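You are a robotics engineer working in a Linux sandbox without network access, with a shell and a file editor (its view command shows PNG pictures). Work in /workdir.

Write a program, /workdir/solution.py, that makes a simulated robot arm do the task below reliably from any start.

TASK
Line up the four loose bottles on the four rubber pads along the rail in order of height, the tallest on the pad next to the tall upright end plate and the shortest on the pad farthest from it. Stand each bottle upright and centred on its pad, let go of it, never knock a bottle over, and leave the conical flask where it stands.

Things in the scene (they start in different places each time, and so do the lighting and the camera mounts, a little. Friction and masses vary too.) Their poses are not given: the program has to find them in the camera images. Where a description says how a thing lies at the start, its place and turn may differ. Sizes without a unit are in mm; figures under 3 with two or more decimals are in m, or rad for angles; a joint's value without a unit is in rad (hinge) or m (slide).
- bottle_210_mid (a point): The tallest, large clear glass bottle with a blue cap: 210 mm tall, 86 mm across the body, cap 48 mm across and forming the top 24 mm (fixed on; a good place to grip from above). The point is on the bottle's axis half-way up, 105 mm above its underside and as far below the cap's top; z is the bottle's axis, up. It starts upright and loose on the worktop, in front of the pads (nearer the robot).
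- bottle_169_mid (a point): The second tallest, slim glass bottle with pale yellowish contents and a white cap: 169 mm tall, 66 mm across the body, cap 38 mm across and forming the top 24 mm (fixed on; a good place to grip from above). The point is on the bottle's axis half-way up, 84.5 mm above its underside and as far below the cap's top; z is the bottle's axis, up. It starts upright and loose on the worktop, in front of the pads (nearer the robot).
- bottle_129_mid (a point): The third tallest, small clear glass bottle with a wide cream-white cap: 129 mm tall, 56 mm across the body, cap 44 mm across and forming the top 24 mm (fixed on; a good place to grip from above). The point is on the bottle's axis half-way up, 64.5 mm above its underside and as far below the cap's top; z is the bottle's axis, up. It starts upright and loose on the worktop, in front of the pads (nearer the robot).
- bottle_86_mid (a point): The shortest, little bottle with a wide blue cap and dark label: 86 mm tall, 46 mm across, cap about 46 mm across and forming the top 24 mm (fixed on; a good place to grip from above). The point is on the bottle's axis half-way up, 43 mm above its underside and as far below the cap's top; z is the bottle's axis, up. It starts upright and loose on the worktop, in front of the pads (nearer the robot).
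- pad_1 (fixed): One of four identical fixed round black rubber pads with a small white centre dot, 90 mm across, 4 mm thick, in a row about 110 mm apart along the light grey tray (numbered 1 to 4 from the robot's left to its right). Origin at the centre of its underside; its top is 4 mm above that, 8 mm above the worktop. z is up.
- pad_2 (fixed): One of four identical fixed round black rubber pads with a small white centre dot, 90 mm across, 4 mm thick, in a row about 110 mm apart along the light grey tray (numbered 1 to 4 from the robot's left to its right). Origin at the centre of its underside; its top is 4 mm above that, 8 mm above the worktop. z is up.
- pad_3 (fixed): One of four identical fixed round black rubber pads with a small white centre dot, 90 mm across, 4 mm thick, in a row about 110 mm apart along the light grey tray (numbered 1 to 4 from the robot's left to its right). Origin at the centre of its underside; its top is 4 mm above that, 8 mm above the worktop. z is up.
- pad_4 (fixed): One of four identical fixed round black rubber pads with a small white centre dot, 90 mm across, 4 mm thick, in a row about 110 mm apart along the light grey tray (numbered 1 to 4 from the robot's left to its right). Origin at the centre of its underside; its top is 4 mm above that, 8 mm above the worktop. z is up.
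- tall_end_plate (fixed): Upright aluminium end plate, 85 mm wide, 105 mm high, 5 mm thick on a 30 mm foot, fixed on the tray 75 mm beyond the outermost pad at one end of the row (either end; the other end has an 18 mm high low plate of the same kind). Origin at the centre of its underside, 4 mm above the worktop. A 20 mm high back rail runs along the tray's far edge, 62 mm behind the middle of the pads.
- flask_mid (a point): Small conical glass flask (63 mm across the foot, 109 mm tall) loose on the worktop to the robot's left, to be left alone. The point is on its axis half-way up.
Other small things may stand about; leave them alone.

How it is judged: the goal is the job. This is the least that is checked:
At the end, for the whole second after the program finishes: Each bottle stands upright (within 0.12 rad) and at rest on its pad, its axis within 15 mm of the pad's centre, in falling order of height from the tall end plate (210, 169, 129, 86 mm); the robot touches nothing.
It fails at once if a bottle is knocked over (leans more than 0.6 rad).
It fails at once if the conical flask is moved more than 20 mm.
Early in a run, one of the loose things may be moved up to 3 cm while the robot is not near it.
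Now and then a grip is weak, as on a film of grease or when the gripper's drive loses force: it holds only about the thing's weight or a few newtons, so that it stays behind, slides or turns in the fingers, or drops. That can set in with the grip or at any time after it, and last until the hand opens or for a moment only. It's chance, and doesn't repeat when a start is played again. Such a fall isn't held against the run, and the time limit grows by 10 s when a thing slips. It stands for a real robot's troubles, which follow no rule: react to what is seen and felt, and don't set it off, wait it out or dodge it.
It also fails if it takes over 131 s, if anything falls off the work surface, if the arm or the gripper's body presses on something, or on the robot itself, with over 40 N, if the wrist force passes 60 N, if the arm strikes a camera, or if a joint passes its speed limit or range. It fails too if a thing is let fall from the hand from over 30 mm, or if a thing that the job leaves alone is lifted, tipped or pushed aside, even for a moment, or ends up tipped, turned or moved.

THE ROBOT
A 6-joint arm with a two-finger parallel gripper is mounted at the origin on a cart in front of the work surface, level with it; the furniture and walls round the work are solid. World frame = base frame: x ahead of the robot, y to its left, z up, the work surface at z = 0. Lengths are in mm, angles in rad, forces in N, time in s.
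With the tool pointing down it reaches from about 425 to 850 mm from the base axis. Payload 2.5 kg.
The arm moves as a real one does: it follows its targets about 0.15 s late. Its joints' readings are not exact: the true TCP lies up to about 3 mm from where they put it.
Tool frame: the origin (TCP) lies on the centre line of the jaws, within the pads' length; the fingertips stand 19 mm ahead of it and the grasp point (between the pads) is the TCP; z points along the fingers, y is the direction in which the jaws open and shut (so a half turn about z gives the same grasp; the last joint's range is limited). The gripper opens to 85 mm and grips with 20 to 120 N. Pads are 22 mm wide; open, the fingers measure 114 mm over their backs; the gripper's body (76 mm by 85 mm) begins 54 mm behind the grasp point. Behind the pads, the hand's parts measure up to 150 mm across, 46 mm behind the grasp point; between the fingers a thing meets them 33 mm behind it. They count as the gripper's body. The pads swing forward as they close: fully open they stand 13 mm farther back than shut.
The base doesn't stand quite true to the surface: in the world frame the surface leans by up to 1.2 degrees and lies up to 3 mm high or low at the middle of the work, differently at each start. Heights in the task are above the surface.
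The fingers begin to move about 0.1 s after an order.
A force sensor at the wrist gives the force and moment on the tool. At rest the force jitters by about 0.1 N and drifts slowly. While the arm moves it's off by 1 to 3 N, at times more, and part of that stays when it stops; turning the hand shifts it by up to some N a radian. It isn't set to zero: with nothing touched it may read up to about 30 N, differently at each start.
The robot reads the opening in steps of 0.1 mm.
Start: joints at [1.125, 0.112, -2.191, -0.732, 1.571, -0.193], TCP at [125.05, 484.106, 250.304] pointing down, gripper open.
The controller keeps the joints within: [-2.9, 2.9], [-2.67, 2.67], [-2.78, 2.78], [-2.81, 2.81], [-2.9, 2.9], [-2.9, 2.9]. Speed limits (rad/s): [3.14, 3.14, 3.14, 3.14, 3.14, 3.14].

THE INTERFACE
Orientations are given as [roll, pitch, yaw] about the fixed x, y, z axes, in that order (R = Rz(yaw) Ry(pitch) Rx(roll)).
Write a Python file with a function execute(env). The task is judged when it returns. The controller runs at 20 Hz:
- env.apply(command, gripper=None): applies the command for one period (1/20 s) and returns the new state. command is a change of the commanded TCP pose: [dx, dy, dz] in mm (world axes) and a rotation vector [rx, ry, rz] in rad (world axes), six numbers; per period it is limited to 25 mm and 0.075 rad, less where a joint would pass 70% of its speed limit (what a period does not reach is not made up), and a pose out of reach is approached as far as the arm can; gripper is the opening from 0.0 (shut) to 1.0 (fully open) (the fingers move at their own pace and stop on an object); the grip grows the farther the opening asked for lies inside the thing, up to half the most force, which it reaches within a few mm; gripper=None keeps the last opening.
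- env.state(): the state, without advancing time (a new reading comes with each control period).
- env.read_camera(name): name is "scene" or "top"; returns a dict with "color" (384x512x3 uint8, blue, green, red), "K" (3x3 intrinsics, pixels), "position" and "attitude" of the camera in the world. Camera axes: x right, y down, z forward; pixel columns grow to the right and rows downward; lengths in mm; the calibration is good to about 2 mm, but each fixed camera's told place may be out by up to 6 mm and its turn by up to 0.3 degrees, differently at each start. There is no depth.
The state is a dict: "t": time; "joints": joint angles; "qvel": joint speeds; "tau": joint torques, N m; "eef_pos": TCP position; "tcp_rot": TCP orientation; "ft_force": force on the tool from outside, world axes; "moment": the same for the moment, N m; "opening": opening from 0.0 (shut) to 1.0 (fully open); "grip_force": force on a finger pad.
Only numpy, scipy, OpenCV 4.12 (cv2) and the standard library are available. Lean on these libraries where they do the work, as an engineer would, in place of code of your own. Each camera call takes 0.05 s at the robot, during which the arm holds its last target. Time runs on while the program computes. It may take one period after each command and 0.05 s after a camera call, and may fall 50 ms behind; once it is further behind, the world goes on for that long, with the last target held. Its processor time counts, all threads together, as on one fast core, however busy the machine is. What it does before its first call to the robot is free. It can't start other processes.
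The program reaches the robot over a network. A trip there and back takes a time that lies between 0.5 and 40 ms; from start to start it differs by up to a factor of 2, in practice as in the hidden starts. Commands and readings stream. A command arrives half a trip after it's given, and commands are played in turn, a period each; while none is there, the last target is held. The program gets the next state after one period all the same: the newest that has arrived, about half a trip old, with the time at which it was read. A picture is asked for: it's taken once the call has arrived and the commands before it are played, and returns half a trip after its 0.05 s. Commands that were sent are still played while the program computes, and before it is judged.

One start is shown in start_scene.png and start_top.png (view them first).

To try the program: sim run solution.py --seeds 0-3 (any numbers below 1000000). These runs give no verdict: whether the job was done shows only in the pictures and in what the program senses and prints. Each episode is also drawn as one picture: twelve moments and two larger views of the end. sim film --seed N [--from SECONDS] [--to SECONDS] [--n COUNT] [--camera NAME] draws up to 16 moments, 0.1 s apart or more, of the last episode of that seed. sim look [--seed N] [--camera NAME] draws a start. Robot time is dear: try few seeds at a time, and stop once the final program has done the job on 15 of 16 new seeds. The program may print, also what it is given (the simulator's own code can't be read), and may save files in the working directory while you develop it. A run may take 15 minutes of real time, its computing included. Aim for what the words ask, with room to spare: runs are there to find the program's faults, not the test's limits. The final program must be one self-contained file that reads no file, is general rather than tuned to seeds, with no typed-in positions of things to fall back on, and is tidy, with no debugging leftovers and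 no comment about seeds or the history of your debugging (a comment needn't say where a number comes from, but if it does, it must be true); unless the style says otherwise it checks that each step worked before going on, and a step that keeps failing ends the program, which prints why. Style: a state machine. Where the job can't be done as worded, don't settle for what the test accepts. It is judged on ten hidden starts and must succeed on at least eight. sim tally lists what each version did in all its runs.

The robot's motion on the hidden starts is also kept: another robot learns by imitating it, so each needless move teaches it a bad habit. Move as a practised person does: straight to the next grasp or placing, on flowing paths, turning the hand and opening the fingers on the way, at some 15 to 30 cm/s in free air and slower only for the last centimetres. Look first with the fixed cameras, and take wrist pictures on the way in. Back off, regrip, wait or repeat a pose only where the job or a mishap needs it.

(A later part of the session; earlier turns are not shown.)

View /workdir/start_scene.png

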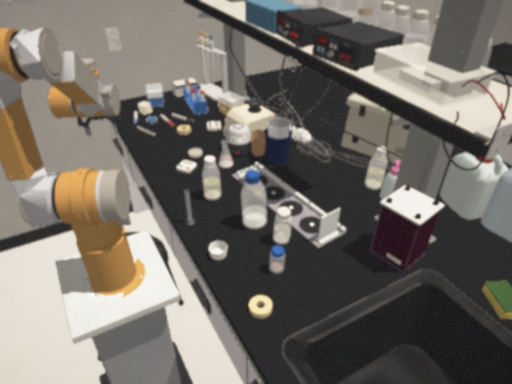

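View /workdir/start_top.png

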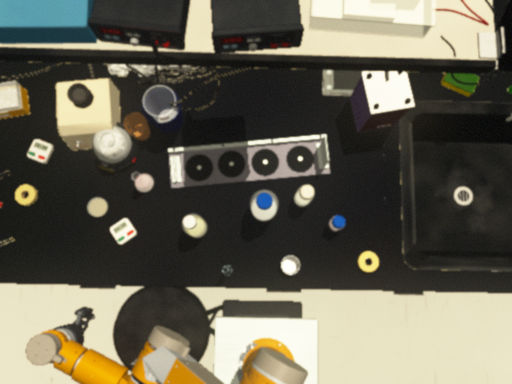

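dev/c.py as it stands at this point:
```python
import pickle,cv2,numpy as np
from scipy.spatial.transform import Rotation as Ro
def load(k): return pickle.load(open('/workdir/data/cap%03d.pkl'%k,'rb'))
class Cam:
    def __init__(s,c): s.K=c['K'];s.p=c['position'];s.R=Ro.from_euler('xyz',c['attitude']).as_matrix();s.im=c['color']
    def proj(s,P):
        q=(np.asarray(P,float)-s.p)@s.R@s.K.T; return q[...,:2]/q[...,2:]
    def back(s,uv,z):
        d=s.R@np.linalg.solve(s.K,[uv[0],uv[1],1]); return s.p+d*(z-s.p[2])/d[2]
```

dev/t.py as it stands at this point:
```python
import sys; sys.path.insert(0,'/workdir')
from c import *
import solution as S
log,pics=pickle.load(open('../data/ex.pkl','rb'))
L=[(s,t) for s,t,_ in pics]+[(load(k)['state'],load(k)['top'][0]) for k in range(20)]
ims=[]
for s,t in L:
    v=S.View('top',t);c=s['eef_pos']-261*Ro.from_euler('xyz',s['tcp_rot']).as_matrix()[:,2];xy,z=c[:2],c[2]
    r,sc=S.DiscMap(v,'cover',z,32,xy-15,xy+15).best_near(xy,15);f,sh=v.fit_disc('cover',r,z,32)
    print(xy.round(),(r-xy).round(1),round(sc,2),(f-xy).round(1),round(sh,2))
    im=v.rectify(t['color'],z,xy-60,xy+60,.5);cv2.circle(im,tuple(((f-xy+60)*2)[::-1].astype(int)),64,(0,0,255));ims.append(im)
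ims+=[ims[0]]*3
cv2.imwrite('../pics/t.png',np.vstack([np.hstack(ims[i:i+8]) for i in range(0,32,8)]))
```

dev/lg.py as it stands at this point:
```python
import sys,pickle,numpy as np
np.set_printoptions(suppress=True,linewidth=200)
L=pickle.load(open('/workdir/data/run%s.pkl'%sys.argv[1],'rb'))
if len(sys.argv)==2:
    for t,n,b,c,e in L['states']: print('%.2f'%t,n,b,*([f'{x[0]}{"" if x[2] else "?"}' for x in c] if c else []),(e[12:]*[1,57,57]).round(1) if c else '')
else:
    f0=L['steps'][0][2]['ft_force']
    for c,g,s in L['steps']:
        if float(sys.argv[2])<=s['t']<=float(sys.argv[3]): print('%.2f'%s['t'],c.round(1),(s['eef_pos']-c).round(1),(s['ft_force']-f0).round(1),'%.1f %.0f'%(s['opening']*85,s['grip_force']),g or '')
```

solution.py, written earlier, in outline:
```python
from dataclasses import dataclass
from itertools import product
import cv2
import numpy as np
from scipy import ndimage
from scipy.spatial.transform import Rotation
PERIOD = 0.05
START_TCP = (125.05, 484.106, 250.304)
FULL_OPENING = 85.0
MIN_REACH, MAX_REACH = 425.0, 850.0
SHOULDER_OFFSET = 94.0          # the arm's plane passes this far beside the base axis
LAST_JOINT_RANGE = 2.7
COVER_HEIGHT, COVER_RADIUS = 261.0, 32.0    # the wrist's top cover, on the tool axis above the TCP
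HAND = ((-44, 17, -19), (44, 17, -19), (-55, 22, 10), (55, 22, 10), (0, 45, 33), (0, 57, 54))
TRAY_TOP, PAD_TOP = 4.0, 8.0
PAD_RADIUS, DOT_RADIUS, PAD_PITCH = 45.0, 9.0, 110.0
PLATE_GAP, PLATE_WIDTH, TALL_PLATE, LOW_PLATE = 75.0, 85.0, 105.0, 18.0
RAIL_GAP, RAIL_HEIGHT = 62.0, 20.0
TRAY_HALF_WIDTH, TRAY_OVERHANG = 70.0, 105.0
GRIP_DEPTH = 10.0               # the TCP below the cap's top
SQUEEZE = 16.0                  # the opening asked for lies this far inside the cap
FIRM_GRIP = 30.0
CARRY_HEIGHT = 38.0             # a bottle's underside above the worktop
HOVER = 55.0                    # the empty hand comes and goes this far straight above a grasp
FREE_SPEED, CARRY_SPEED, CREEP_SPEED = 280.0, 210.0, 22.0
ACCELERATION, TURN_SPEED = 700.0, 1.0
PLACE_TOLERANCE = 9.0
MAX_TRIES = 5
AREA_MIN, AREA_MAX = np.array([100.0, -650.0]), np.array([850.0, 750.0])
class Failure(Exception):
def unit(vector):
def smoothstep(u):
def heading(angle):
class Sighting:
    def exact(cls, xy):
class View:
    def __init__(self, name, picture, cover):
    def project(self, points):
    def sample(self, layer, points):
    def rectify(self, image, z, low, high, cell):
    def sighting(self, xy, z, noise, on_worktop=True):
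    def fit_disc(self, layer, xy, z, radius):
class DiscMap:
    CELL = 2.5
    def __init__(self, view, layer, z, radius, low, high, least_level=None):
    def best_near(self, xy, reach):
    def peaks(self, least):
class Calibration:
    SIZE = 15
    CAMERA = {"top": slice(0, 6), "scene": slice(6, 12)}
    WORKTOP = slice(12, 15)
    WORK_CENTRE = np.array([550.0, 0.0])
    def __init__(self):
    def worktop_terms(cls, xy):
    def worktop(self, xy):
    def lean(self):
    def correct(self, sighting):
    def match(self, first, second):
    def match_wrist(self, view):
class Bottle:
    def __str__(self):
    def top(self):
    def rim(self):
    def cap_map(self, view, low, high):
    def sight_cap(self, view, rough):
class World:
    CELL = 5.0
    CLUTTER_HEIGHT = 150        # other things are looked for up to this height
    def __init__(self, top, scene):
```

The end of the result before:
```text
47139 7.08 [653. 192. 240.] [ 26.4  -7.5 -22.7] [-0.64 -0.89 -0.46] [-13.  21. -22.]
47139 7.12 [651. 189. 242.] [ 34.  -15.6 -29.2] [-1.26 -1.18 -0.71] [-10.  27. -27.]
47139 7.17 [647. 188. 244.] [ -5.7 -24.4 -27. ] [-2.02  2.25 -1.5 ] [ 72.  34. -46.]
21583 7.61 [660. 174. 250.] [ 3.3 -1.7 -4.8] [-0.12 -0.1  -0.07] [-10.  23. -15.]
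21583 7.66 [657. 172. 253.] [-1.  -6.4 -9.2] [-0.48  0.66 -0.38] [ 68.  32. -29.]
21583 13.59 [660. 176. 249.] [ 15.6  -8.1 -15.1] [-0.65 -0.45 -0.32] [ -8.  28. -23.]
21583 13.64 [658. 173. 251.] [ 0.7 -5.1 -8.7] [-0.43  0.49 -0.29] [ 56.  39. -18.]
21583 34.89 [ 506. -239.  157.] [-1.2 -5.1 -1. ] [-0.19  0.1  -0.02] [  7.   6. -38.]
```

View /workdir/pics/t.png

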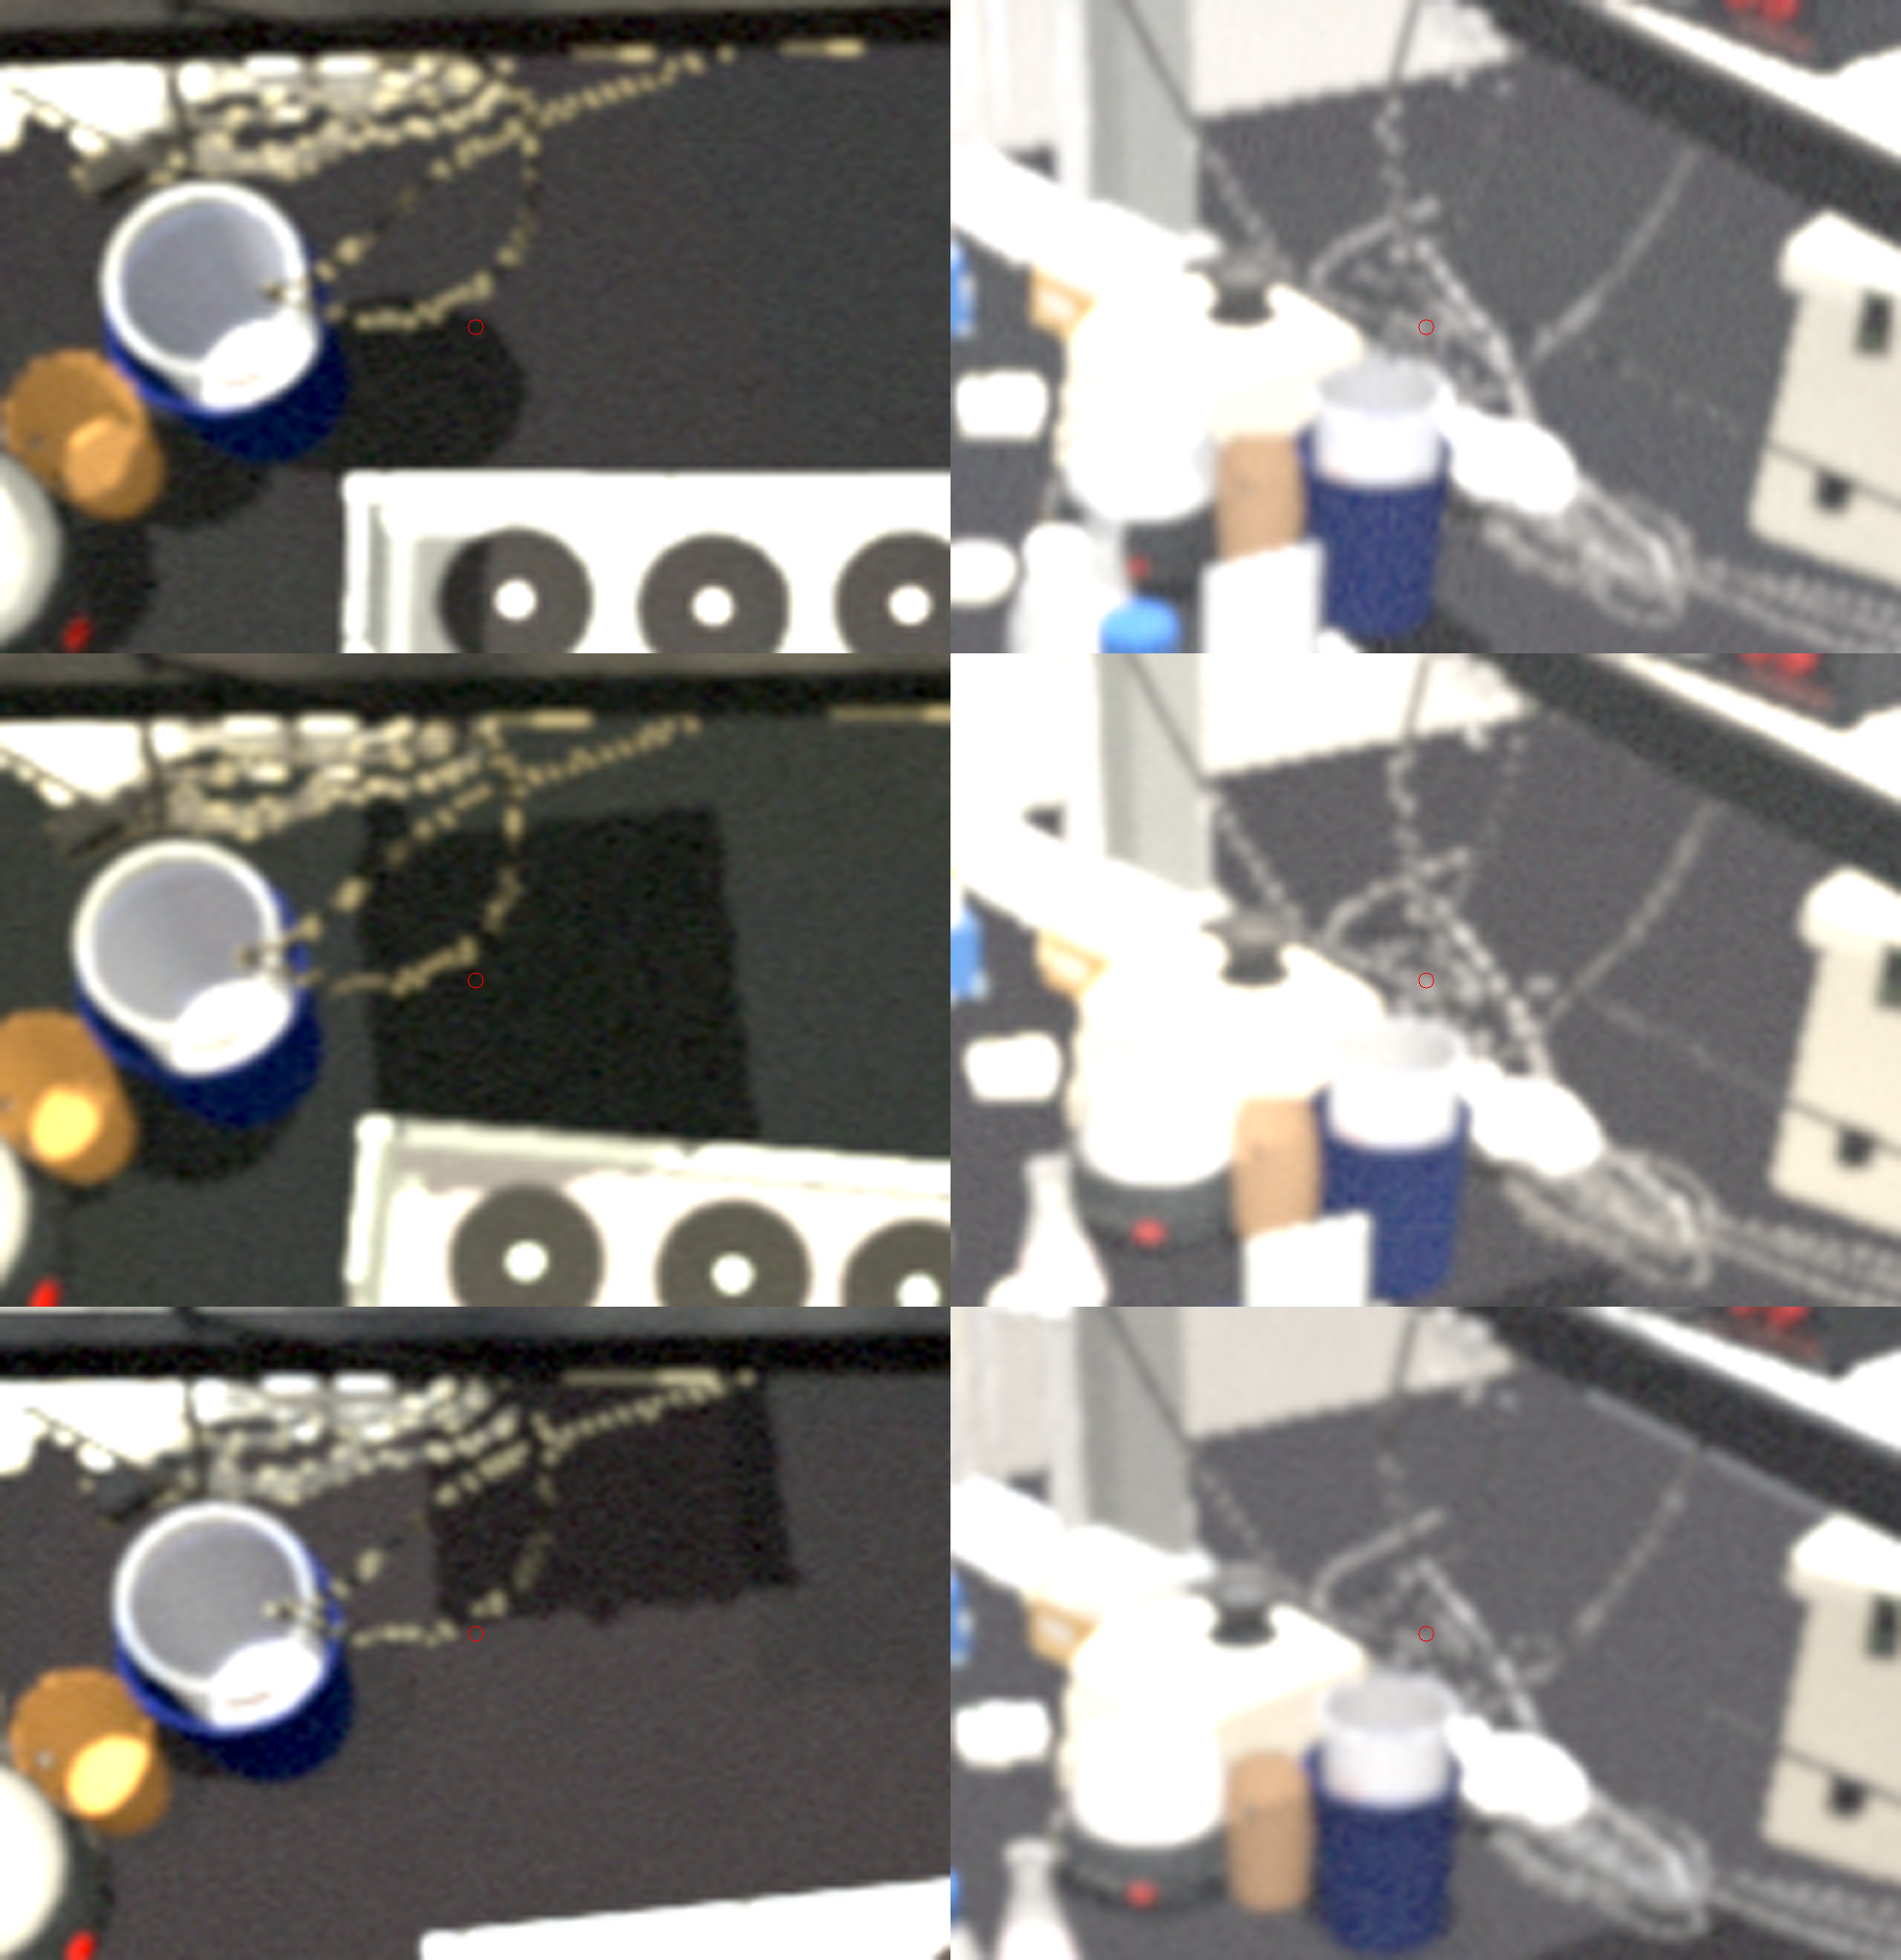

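```bash
cd /workdir/dev; cat > wire.py <<'E'
import sys; sys.path.insert(0,'/workdir')
from c import *
import solution as S
xs=np.arange(620,900,3.);ys=np.arange(-100,420,3.);zs=np.arange(150,520,3.)
G=np.stack(np.meshgrid(xs,ys,zs,indexing='ij'),-1)
acc={'top':0,'scene':0};I={'top':[],'scene':[]}
ref=None
for k in range(20):
    d=load(k);w=S.World(S.View('top',d['top'][0],0),S.View('scene',d['scene'][0],0))
    print(k,w.at(w.pads[0]).round(),w.at(w.pads[-1]).round())
    for n in I:
        C=Cam(d[n][0]);im=(d[n][0]['color'].astype('f4')+d[n][1]['color']).mean(2)/2
        if k==0: acc[n]=C;I[n].append(cv2.resize(im,None,fx=4,fy=4,interpolation=cv2.INTER_CUBIC));continue
        # warp to the first camera through the plane z=320
        P=np.array([[650,0,320],[850,0,320],[850,400,320],[650,400,320.]]) if n=='top' else np.array([[650,200,200],[850,150,200],[850,150,450],[650,200,450.]])
        H=cv2.getPerspectiveTransform(C.proj(P).astype('f4'),(acc[n].proj(P)*4+1.5).astype('f4'))
        I[n].append(cv2.warpPerspective(im,H,(2048,1536),flags=cv2.INTER_CUBIC))
out=[]
for n in I:
    u,v=(acc[n].proj([740,200,330])*4).astype(int);h=110
    def rid(a): return np.clip(a-cv2.medianBlur(a.clip(0,255).astype('u1'),21),0,25).astype('f4')
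    u+=20 if n=='top' else 0;v-=10 if n=='top' else 25
    T=rid(I[n][0][v-h+40:v+h-40,u-h+40:u+h-40]);A=[]
    for a in I[n]:
        r=cv2.matchTemplate(rid(a[v-h:v+h,u-h:u+h]),T,cv2.TM_CCOEFF_NORMED);dv,du=np.array(np.unravel_index(r.argmax(),r.shape))-40
        A.append(np.roll(a,(-dv,-du),(0,1)))
    A=np.mean(A,0);im=cv2.cvtColor((255*(np.clip(A-12,0,90)/90)**.8).astype('u1'),8)
    for z in (280,305,330,355): cv2.circle(im,tuple((acc[n].proj([716,180,z])*4+1.5).astype(int)),2,(0,0,255),-1)
    print(n,u-240,v-240);out.append(cv2.resize(im[v-240:v+240,u-240:u+240],None,fx=2,fy=2))
cv2.imwrite('../pics/t.png',np.hstack(out))
E
python3 wire.py
```

View /workdir/pics/t.png

```text
0 [658. 180.] [ 622. -148.]
1 [640.  30.] [ 636. -305.]
2 [ 630. -181.] [605. 146.]
3 [656. 199.] [ 648. -132.]
4 [ 609. -185.] [577. 141.]
5 [ 676. -129.] [654. 194.]
6 [660.  60.] [ 553. -257.]
7 [613. 165.] [ 597. -167.]
8 [589. 184.] [ 672. -134.]
9 [ 633. -155.] [625. 168.]
10 [ 592. -302.] [570.  30.]
11 [ 640. -173.] [560. 151.]
12 [ 653. -173.] [642. 150.]
13 [634. 153.] [ 674. -174.]
14 [616. 140.] [ 582. -197.]
15 [640. 157.] [ 621. -171.]
16 [ 607. -191.] [585. 135.]
17 [631. 223.] [ 677. -103.]
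18 [ 608. -146.] [658. 179.]
19 [621. 189.] [ 673. -140.]
top 573 96
scene 905 132
```

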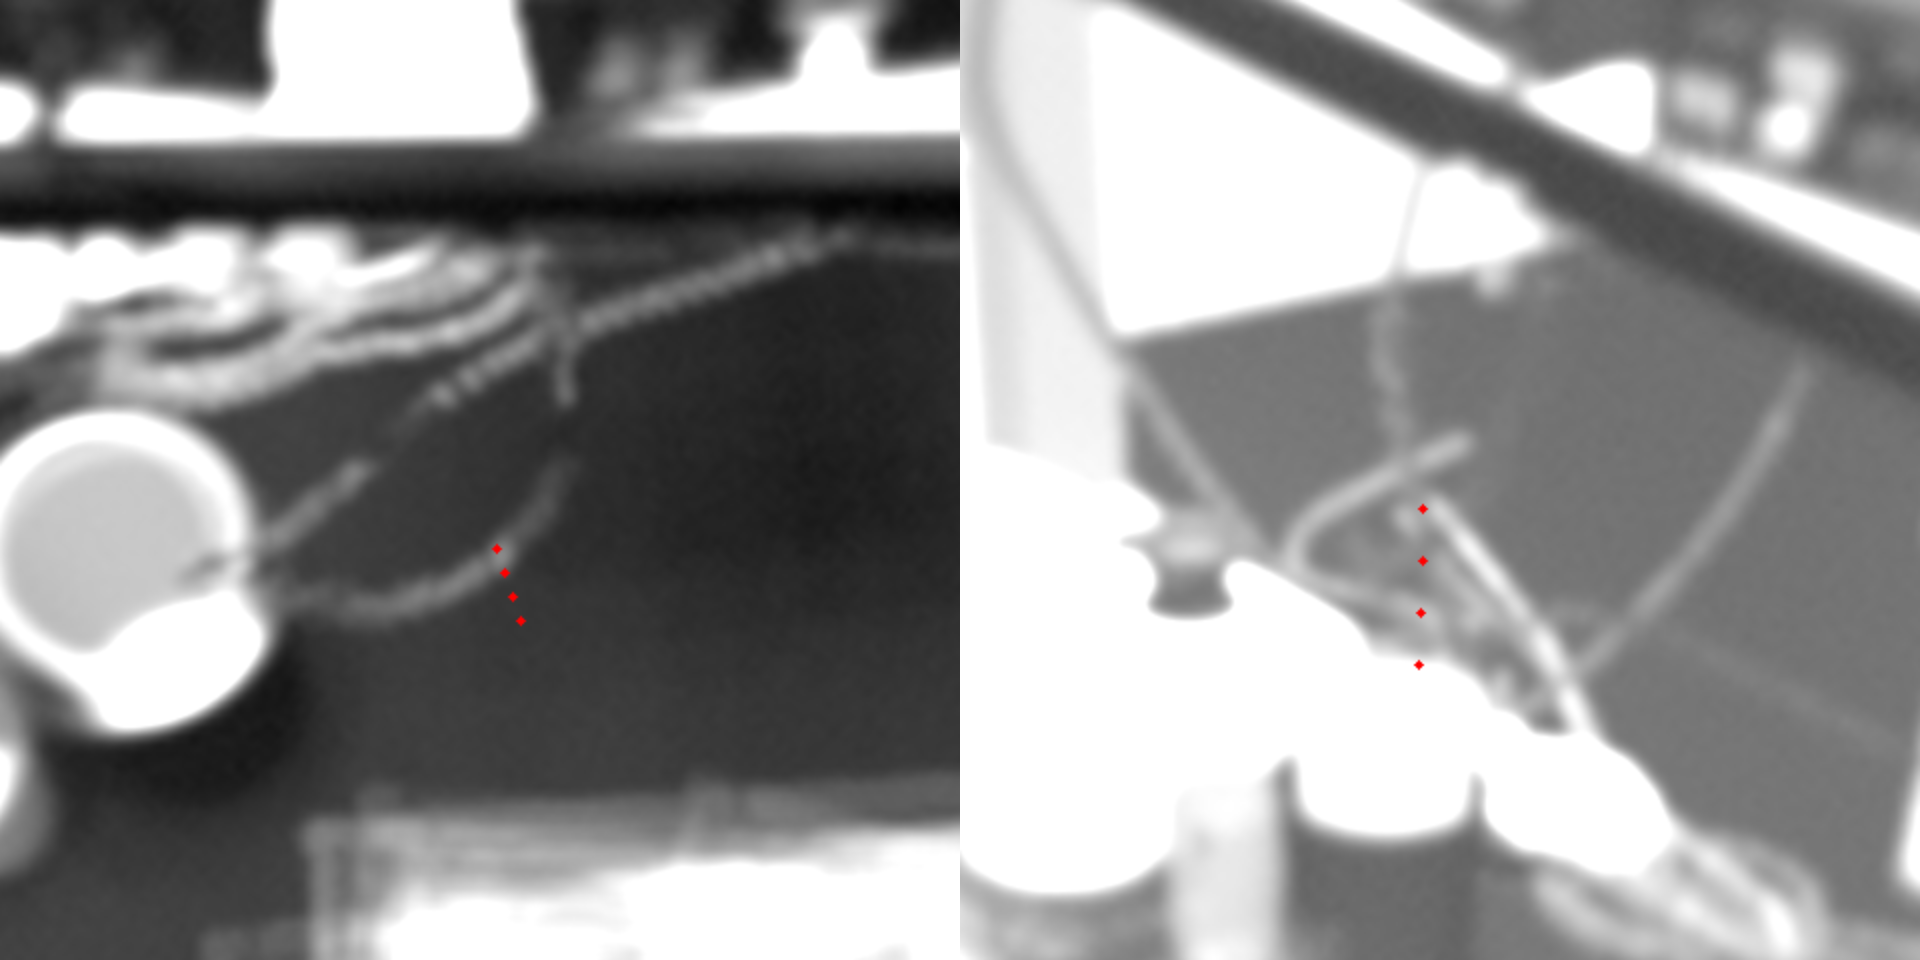

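```bash
cd /workdir/dev; cat > t.py <<'E'
import sys; sys.path.insert(0,'/workdir')
from c import *
import solution as S
d=load(0);T=Cam(d['top'][0]);C=Cam(d['scene'][0]);w=S.World(S.View('top',d['top'][0],0),S.View('scene',d['scene'][0],0));e=w.calibration.errors
for c,q in((T,e[:6]),(C,e[6:12])): c.p=c.p+q[:3];c.R=Ro.from_rotvec(q[3:]).as_matrix()@c.R
t=lambda p:(np.array(p)/2+[573,96]-1.5)/4
s=lambda p:((np.array(p)-[960,0])/2+[905,132]-1.5)/4
def dense(P): return np.vstack([np.linspace(a,b,15) for a,b in zip(P[:-1],P[1:])])
strands={'front':[(1288,560),(1340,590),(1420,620),(1470,660),(1500,690),(1545,710),(1600,650),(1700,545),(1810,360)],'back':[(1288,560),(1310,515),(1400,470),(1470,440),(1520,300)]}
for p in [(190,575),(270,590),(380,612),(450,590),(500,560),(545,510),(570,450),(565,380),(540,260),(280,535),(360,470),(440,400),(570,330),(700,290),(840,240)]:
    o=[]
    for n,P in strands.items():
        Q=dense([s(q) for q in P]);Z=np.arange(100,520,2);X=np.array([T.back(t(p),z) for z in Z]);D=np.linalg.norm(C.proj(X)[:,None]-Q,axis=2).min(1);i=D.argmin();o.append((n,X[i].round(),round(D[i],1)))
    print(p,*o)
E
python3 t.py
```

```text
(190, 575) ('front', array([743., 291., 264.]), np.float64(0.2)) ('back', array([725., 282., 316.]), np.float64(0.2))
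(270, 590) ('front', array([734., 262., 274.]), np.float64(0.2)) ('back', array([714., 253., 332.]), np.float64(0.2))
(380, 612) ('front', array([720., 222., 290.]), np.float64(0.1)) ('back', array([699., 214., 354.]), np.float64(0.4))
(450, 590) ('front', array([728., 199., 290.]), np.float64(0.2)) ('back', array([701., 189., 370.]), np.float64(0.4))
(500, 560) ('front', array([744., 184., 272.]), np.float64(0.1)) ('back', array([706., 172., 382.]), np.float64(0.3))
(545, 510) ('front', array([769., 170., 250.]), np.float64(0.2)) ('back', array([718., 157., 394.]), np.float64(0.3))
(570, 450) ('front', array([785., 160., 266.]), np.float64(0.2)) ('back', array([726., 146., 426.]), np.float64(0.3))
(565, 380) ('front', array([804., 160., 282.]), np.float64(0.1)) ('back', array([737., 145., 454.]), np.float64(0.6))
(540, 260) ('front', array([840., 167., 300.]), np.float64(0.3)) ('back', array([774., 152., 454.]), np.float64(9.2))
(280, 535) ('front', array([758., 261., 260.]), np.float64(0.3)) ('back', array([730., 248., 340.]), np.float64(0.4))
(360, 470) ('front', array([795., 239., 222.]), np.float64(0.1)) ('back', array([745., 219., 360.]), np.float64(0.1))
(440, 400) ('front', array([815., 209., 236.]), np.float64(0.2)) ('back', array([751., 188., 404.]), np.float64(0.2))
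(570, 330) ('front', array([817., 157., 294.]), np.float64(0.2)) ('back', array([751., 143., 456.]), np.float64(4.7))
(700, 290) ('front', array([810., 110., 344.]), np.float64(0.1)) ('back', array([755., 103., 476.]), np.float64(13.2))
(840, 240) ('front', array([801.,  63., 404.]), np.float64(0.5)) ('back', array([761.,  62., 496.]), np.float64(23.2))
```

```bash
cd /workdir/dev; python3 lg.py 21583 3.0 4.9; python3 lg.py 21583 | cut -c1-150; cat > trk.py <<'E'
import sys; sys.path.insert(0,'/workdir')
from c import *
import solution as S
L=pickle.load(open('../data/run%s.pkl'%sys.argv[1],'rb'))
P=L['pics'];w=S.World(S.View('top',P[1][1],0),S.View('scene',P[0][1],0));ims=[]
for n,p,s,cov in P[2:]:
    st=[x for x in L['states'] if x[0]<=s['t']-.02][-1];w.calibration.errors=st[4];v=S.View(n,p,cov);o='';row=[]
    for b,(xy,rim,ch) in zip(w.bottles,st[3]):
        b.support=rim+3-b.height;e=w.expect(v,xy,rim);m=b.cap_map(v,e-40,e+40);a,sa=m.best_near(e,38);c,sc=m.best_near(e,5)
        o+=' | %.2f %.2f@%2.0f'%(sc,sa,np.linalg.norm(a-e))
        u=v.project(np.r_[e,rim]);row.append(cv2.resize(cv2.getRectSubPix(p['color'],(36,36),tuple(u)),None,fx=2.5,fy=2.5,interpolation=2))
    print('%.1f'%s['t'],n[:3],st[1][:5],st[2],o);ims.append(np.vstack(row))
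cv2.imwrite('../pics/t.png',np.hstack(ims[:11]) if len(ims)<12 else np.vstack([np.hstack((ims+[ims[0]*0]*30)[i:i+20]) for i in range(0,len(ims),20)]))
E
python3 trk.py 52882
```

View /workdir/pics/t.png

```text
3.01 [499.4  30.7 225.1] [-0.7  1.4 14.9] [-0.3 -0.3  0.3] 85.0 0 
3.06 [499.4  30.7 220.2] [-0.5  0.7 14.4] [-0.  -0.7 -0.7] 85.0 0 
3.17 [499.5  30.6 216.1] [-0.7  0.3  7.8] [ 0.5 -0.3 -0.6] 85.0 0 
3.23 [499.8  30.5 213.8] [-1.2  0.5  7.2] [ 0.2  0.1 -1.2] 85.0 0 
3.27 [500.2  30.3 211.7] [-0.8  0.7  7.8] [0.5 0.5 0.3] 85.0 0 
3.33 [500.6  30.1 209.8] [-0.6  0.5  7.5] [-0.   0.1  0.1] 85.0 0 
3.38 [500.8  29.9 208.1] [-0.8  0.7  6.5] [-0.2  0.1 -0.3] 85.0 0 
3.42 [501.   29.9 206.5] [-0.7  0.5  5.7] [0.7 0.3 0.1] 85.0 0 
3.48 [501.   29.9 205.2] [-0.4  0.4  5.1] [0.3 0.1 0. ] 85.0 0 
3.52 [501.   29.9 203.9] [-0.1  0.2  4.6] [-0.6  0.2 -0.1] 85.0 0 
3.58 [501.   29.9 202.7] [0.  0.1 4.2] [ 0.1  0.  -0.3] 85.0 0 
3.62 [501.   29.9 201.6] [0.1 0.  3.9] [ 0.3 -0.  -0.5] 85.0 0 
3.67 [501.   29.9 200.5] [0.1 0.  3.7] [-0.1  0.1 -0.2] 85.0 0 
3.73 [501.   29.9 200.5] [0.1 0.  2.5] [ 0.4  0.3 -0.3] 85.0 0 0.3764705882352941
3.77 [501.   29.9 200.5] [0.1 0.  1.4] [ 0.3  0.4 -0. ] 85.0 0 
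3.90 [501.   29.9 200.5] [-0.   0.   0.1] [-0.1  0.2 -0.1] 71.7 0 
3.95 [501.   29.9 200.5] [0.1 0.  0.2] [-0.1  0.1 -0.2] 64.8 0 
4.07 [501.   29.9 200.5] [0.2 0.  0.4] [-1.5  0.5  2.7] 47.6 1 
4.12 [501.   29.9 200.5] [ 0.7 -0.1  1.1] [ 0.2  0.5 -0.3] 41.3 52 
4.17 [501.   29.9 200.5] [ 0.7 -0.1  1. ] [-0.7  0.6  3.1] 41.1 53 
4.22 [501.   29.9 201.9] [ 0.7 -0.2 -0.4] [-1.1  0.1  4.5] 41.1 53 
4.27 [501.   29.9 204.9] [ 0.7 -0.1 -3.4] [-1.   0.3  4.6] 41.1 53 
4.32 [501.   29.9 209.5] [ 0.6 -0.2 -8. ] [0.3 0.1 4.3] 41.1 52 
4.37 [501.   29.9 215.9] [ -0.4  -0.2 -14.3] [ 2.6 -1.  -1.1] 41.1 52 
4.42 [501.6  29.9 223.2] [ -3.1   0.1 -21. ] [ 0.  -0.2 -6.6] 41.1 53 
4.47 [503.6  30.2 228.9] [ -6.6   0.3 -24.1] [-1.2  0.8 -8.6] 41.1 53 
4.52 [506.6  30.7 233.1] [ -9.1  -0.5 -22.3] [-0.3  0.4 -6.3] 41.1 53 
4.57 [510.8  31.7 236.1] [-11.1  -1.7 -17.9] [ 0.2 -0.1 -4.7] 41.1 53 
4.62 [516.4  33.3 237.9] [-14.   -3.4 -13.4] [ 0.1 -0.4 -4.2] 41.1 53 
4.67 [523.5  35.8 238.4] [-17.9  -5.4  -9.3] [-0.2 -0.9 -5.2] 41.1 53 
4.72 [532.   39.5 238.3] [-22.4  -8.2  -6.1] [-0.7 -0.9 -5.6] 41.1 53 
4.77 [540.8  44.8 238.3] [-25.7 -11.7  -3.4] [-0.9 -0.8 -4.8] 41.1 53 
4.82 [549.   50.9 238.2] [-26.9 -15.5  -2. ] [-0.8 -0.8 -5.1] 41.1 53 
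4.87 [556.7  57.7 238.2] [-26.8 -18.8  -1.8] [ 0.  -0.5 -5.4] 41.1 53 
0.00 survey None 
0.13 choose None [499.4  30.7] [ 457.5 -143.6] [462.2 240. ] [ 424.9 -359.2] [ 0.1 -0.4  0.1]
0.13 reach 210 [499.4  30.7] [ 457.5 -143.6] [462.2 240. ] [ 424.9 -359.2] [ 0.1 -0.4  0.1]
3.67 grip 210 [501.   29.9] [ 459.  -144.4] [463.8 239.2] [ 426.4 -360.1] [ 0.2 -0.4  0.1]
4.17 carry 210 [501.4  29.8] [ 459.2 -144.7] [465.1 239.4] [ 426.8 -359.6] [ 0.2 -0.4  0.1]
6.77 release 210 [501.4  29.8] [ 459.2 -144.7] [465.1 239.4] [ 426.8 -359.6] [ 0.2 -0.4  0.1]
7.06 choose 210 [662.9 179. ]? [ 459.2 -144.5] [464.8 239.5] [ 426.9 -359.8] [ 0.2 -0.4  0.1]
7.06 reach 169 [662.9 179. ]? [ 459.2 -144.5] [464.8 239.5] [ 426.9 -359.8] [ 0.2 -0.4  0.1]
7.71 stand_back 169 [662.9 179. ]? [ 459.2 -144.5] [464.8 239.5] [ 426.9 -359.8] [ 0.2 -0.4  0.1]
9.14 choose 169 [653.6 160.8] [ 459.  -144.6] [464.8 239.4] [ 426.9 -359.9] [ 0.2 -0.4  0.1]
9.14 reach 210 [653.6 160.8] [ 459.  -144.6] [464.8 239.4] [ 426.9 -359.9] [ 0.2 -0.4  0.1]
11.12 grip 210 [653.6 160.8] [ 459.  -144.6] [464.8 239.4] [ 426.9 -359.9] [ 0.2 -0.4  0.1]
11.60 carry 210 [653.6 160.9] [ 459.1 -144.5] [464.8 239.5] [ 426.7 -360. ] [ 0.2 -0.4  0.1]
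12.80 release 210 [653.6 160.9] [ 459.1 -144.5] [464.8 239.5] [ 426.7 -360. ] [ 0.2 -0.4  0.1]
13.09 choose 210 [662.9 178.5]? [ 459.2 -144.4] [464.7 239.5] [ 427.2 -359.7] [ 0.2 -0.4  0.1]
13.09 reach 169 [662.9 178.5]? [ 459.2 -144.4] [464.7 239.5] [ 427.2 -359.7] [ 0.2 -0.4  0.1]
13.64 stand_back 169 [662.9 178.5]? [ 459.2 -144.4] [464.7 239.5] [ 427.2 -359.7] [ 0.2 -0.4  0.1]
15.13 choose 169 [661.9 177.1] [ 458.9 -144.4] [464.7 239.5] [ 426.9 -359.6] [ 0.2 -0.4  0. ]
15.13 reach 169 [661.9 177.1] [ 458.9 -144.4] [464.7 239.5] [ 426.9 -359.6] [ 0.2 -0.4  0. ]
17.30 grip 169 [661.9 177.1] [ 458.9 -144.4] [464.7 239.5] [ 426.9 -359.6] [ 0.2 -0.4  0. ]
17.84 carry 169 [661.9 177.1] [ 459.1 -144.8] [464.6 239.3] [ 427.2 -360.1] [ 0.2 -0.4  0. ]
20.64 release 169 [661.9 177.1] [ 459.1 -144.8] [464.6 239.3] [ 427.2 -360.1] [ 0.2 -0.4  0. ]
20.93 choose 169 [661.9 176.9] [653.1  65.4]? [464.7 239.5] [ 427.1 -360.2] [ 0.2 -0.4  0. ]
20.93 reach 129 [661.9 176.9] [653.1  65.4]? [464.7 239.5] [ 427.1 -360.2] [ 0.2 -0.4  0. ]
23.60 grip 129 [661.9 176.9] [653.1  65.4]? [464.7 239.5] [ 427.1 -360.2] [ 0.2 -0.4  0. ]
24.08 carry 129 [661.9 176.8] [655.8  64.9] [464.5 239.6] [ 427.3 -359.9] [ 0.2 -0.4  0. ]
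24.48 set_down 129 [661.9 176.8] [655.8  64.9] [464.5 239.6] [ 427.3 -359.9] [ 0.2 -0.4  0. ]
24.98 let_go 129 [661.9 176.8] [655.8  64.9] [464.5 239.6] [ 427.3 -359.9] [ 0.2 -0.4  0. ]
25.28 stand_back 129 [661.9 176.8] [655.8  64.9] [469.1 236.8]? [ 427.3 -359.9] [ 0.2 -0.4  0. ]
27.23 choose 129 [661.9 177.1] [654.6  64.8] [470.5 236.7] [ 426.9 -360.2] [ 0.2 -0.4  0. ]
27.23 reach 129 [661.9 177.1] [654.6  64.8] [470.5 236.7] [ 426.9 -360.2] [ 0.2 -0.4  0. ]
29.49 grip 129 [661.9 177.1] [654.6  64.8] [470.5 236.7] [ 426.9 -360.2] [ 0.2 -0.4  0. ]
29.98 carry 129 [662.  177.1] [654.4  64.9] [470.5 236.8] [ 426.9 -360.1] [ 0.2 -0.4  0. ]
33.03 release 129 [662.  177.1] [654.4  64.9] [470.5 236.8] [ 426.9 -360.1] [ 0.2 -0.4  0. ]
33.33 choose 129 [661.9 177.1] [654.3  64.9] [639.7 -36.8]? [ 426.9 -360.1] [ 0.3 -0.4  0. ]
33.33 reach 86 [661.9 177.1] [654.3  64.9] [639.7 -36.8]? [ 426.9 -360.1] [ 0.3 -0.4  0. ]
36.29 grip 86 [661.9 177.1] [654.3  64.9] [639.7 -36.8]? [ 426.9 -360.1] [ 0.3 -0.4  0. ]
36.78 carry 86 [661.9 177. ] [654.6  64.8] [640.4 -40.2] [ 427.1 -360.5] [ 0.3 -0.4  0. ]
39.73 release 86 [661.9 177. ] [654.6  64.8] [640.4 -40.2] [ 427.1 -360.5] [ 0.3 -0.4  0. ]
40.02 choose 86 [661.8 177. ] [654.6  64.7] [640.2 -40.3] [ 626.1 -148.9]? [ 0.3 -0.4  0. ]
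40.02 finish 86 [661.8 177. ] [654.6  64.7] [640.2 -40.3] [ 626.1 -148.9]? [ 0.3 -0.4  0. ]
40.94 choose 86 [661.8 177. ] [654.6  64.7] [640.2 -40.3] [ 626.1 -148.9]? [ 0.3 -0.4  0. ]
40.94 finish 86 [661.8 177. ] [654.6  64.7] [640.2 -40.3] [ 626.1 -148.9]? [ 0.3 -0.4  0. ]
40.94 stand_back 86 [661.8 177. ] [654.6  64.7] [640.2 -40.3] [ 626.1 -148.9]? [ 0.3 -0.4  0. ]
42.83 choose 86 [662.  176.8] [655.   64.7] [640.7 -39.8] [ 625.3 -149.7] [ 0.1 -0.5  0.1]
42.83 finish 86 [662.  176.8] [655.   64.7] [640.7 -39.8] [ 625.3 -149.7] [ 0.1 -0.5  0.1]
1.9 sce reach 210  | 0.72 0.72@ 1 | 0.78 0.78@ 1 | 0.82 0.82@ 2 | 0.75 0.75@ 1
2.8 top reach 210  | -0.00 0.00@52 | 0.84 0.84@ 1 | 0.79 0.79@ 2 | 0.81 0.81@ 2
3.5 sce grip 210  | 0.00 0.49@37 | -0.00 0.50@17 | 0.82 0.82@ 2 | 0.75 0.75@ 2
3.6 top grip 210  | -0.00 0.00@52 | 0.35 0.84@16 | 0.79 0.79@ 2 | 0.81 0.81@ 2
6.3 sce relea 210  | -0.00 0.00@52 | 0.78 0.78@ 1 | 0.83 0.83@ 2 | 0.76 0.76@ 1
6.4 top relea 210  | 0.00 -0.00@52 | 0.84 0.84@ 1 | 0.64 0.64@ 5 | 0.81 0.81@ 1
7.3 sce reach 169  | 0.39 0.45@42 | 0.77 0.77@ 1 | 0.83 0.83@ 3 | 0.76 0.76@ 1
9.2 sce grip 169  | 0.70 0.70@ 2 | 0.00 0.00@52 | 0.82 0.82@ 2 | 0.75 0.75@ 1
9.3 top grip 169  | 0.90 0.90@ 4 | -0.00 0.31@43 | 0.78 0.78@ 2 | 0.81 0.81@ 2
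12.9 sce relea 169  | 0.71 0.71@ 4 | 0.00 -0.00@52 | 0.82 0.82@ 2 | 0.61 0.61@ 3
13.0 top relea 169  | 0.90 0.90@ 1 | 0.00 0.00@52 | 0.43 0.46@43 | -0.00 0.00@54
13.8 sce reach 129  | 0.00 -0.00@52 | 0.66 0.66@ 5 | 0.78 0.78@ 3 | 0.60 0.60@ 3
15.7 sce grip 129  | 0.71 0.71@ 6 | 0.81 0.81@ 2 | 0.00 0.36@37 | 0.69 0.69@ 3
15.8 top grip 129  | 0.90 0.90@ 1 | 0.58 0.58@ 2 | 0.00 0.32@46 | 0.79 0.79@ 1
18.2 sce relea 129  | 0.00 -0.00@52 | 0.81 0.81@ 1 | -0.00 0.53@40 | 0.64 0.64@ 4
18.3 top relea 129  | 0.90 0.90@ 1 | 0.59 0.59@ 1 | 0.00 0.00@52 | 0.00 -0.00@54
19.4 sce reach 86  | 0.68 0.69@ 7 | -0.00 -0.00@52 | 0.82 0.82@ 3 | 0.62 0.62@ 6
21.3 sce grip 86  | 0.70 0.70@ 4 | 0.81 0.81@ 1 | 0.81 0.81@ 3 | 0.60 0.60@ 6
21.5 top grip 86  | 0.89 0.89@ 1 | 0.59 0.59@ 1 | 0.48 0.59@27 | 0.00 -0.00@54
24.4 sce relea 86  | 0.71 0.71@ 4 | 0.00 -0.00@52 | 0.82 0.82@ 1 | 0.00 0.00@54
24.4 top relea 86  | 0.90 0.90@ 1 | 0.59 0.59@ 1 | 0.47 0.59@27 | 0.00 0.00@54
25.4 sce finis 86  | 0.00 0.00@52 | 0.81 0.81@ 1 | 0.55 0.55@ 4 | 0.64 0.64@ 6
27.5 sce stand 86  | 0.70 0.70@ 4 | 0.81 0.81@ 1 | 0.82 0.82@ 1 | 0.72 0.72@ 3
27.5 top stand 86  | 0.89 0.89@ 1 | 0.60 0.60@ 1 | 0.47 0.59@27 | 0.82 0.82@ 1
```

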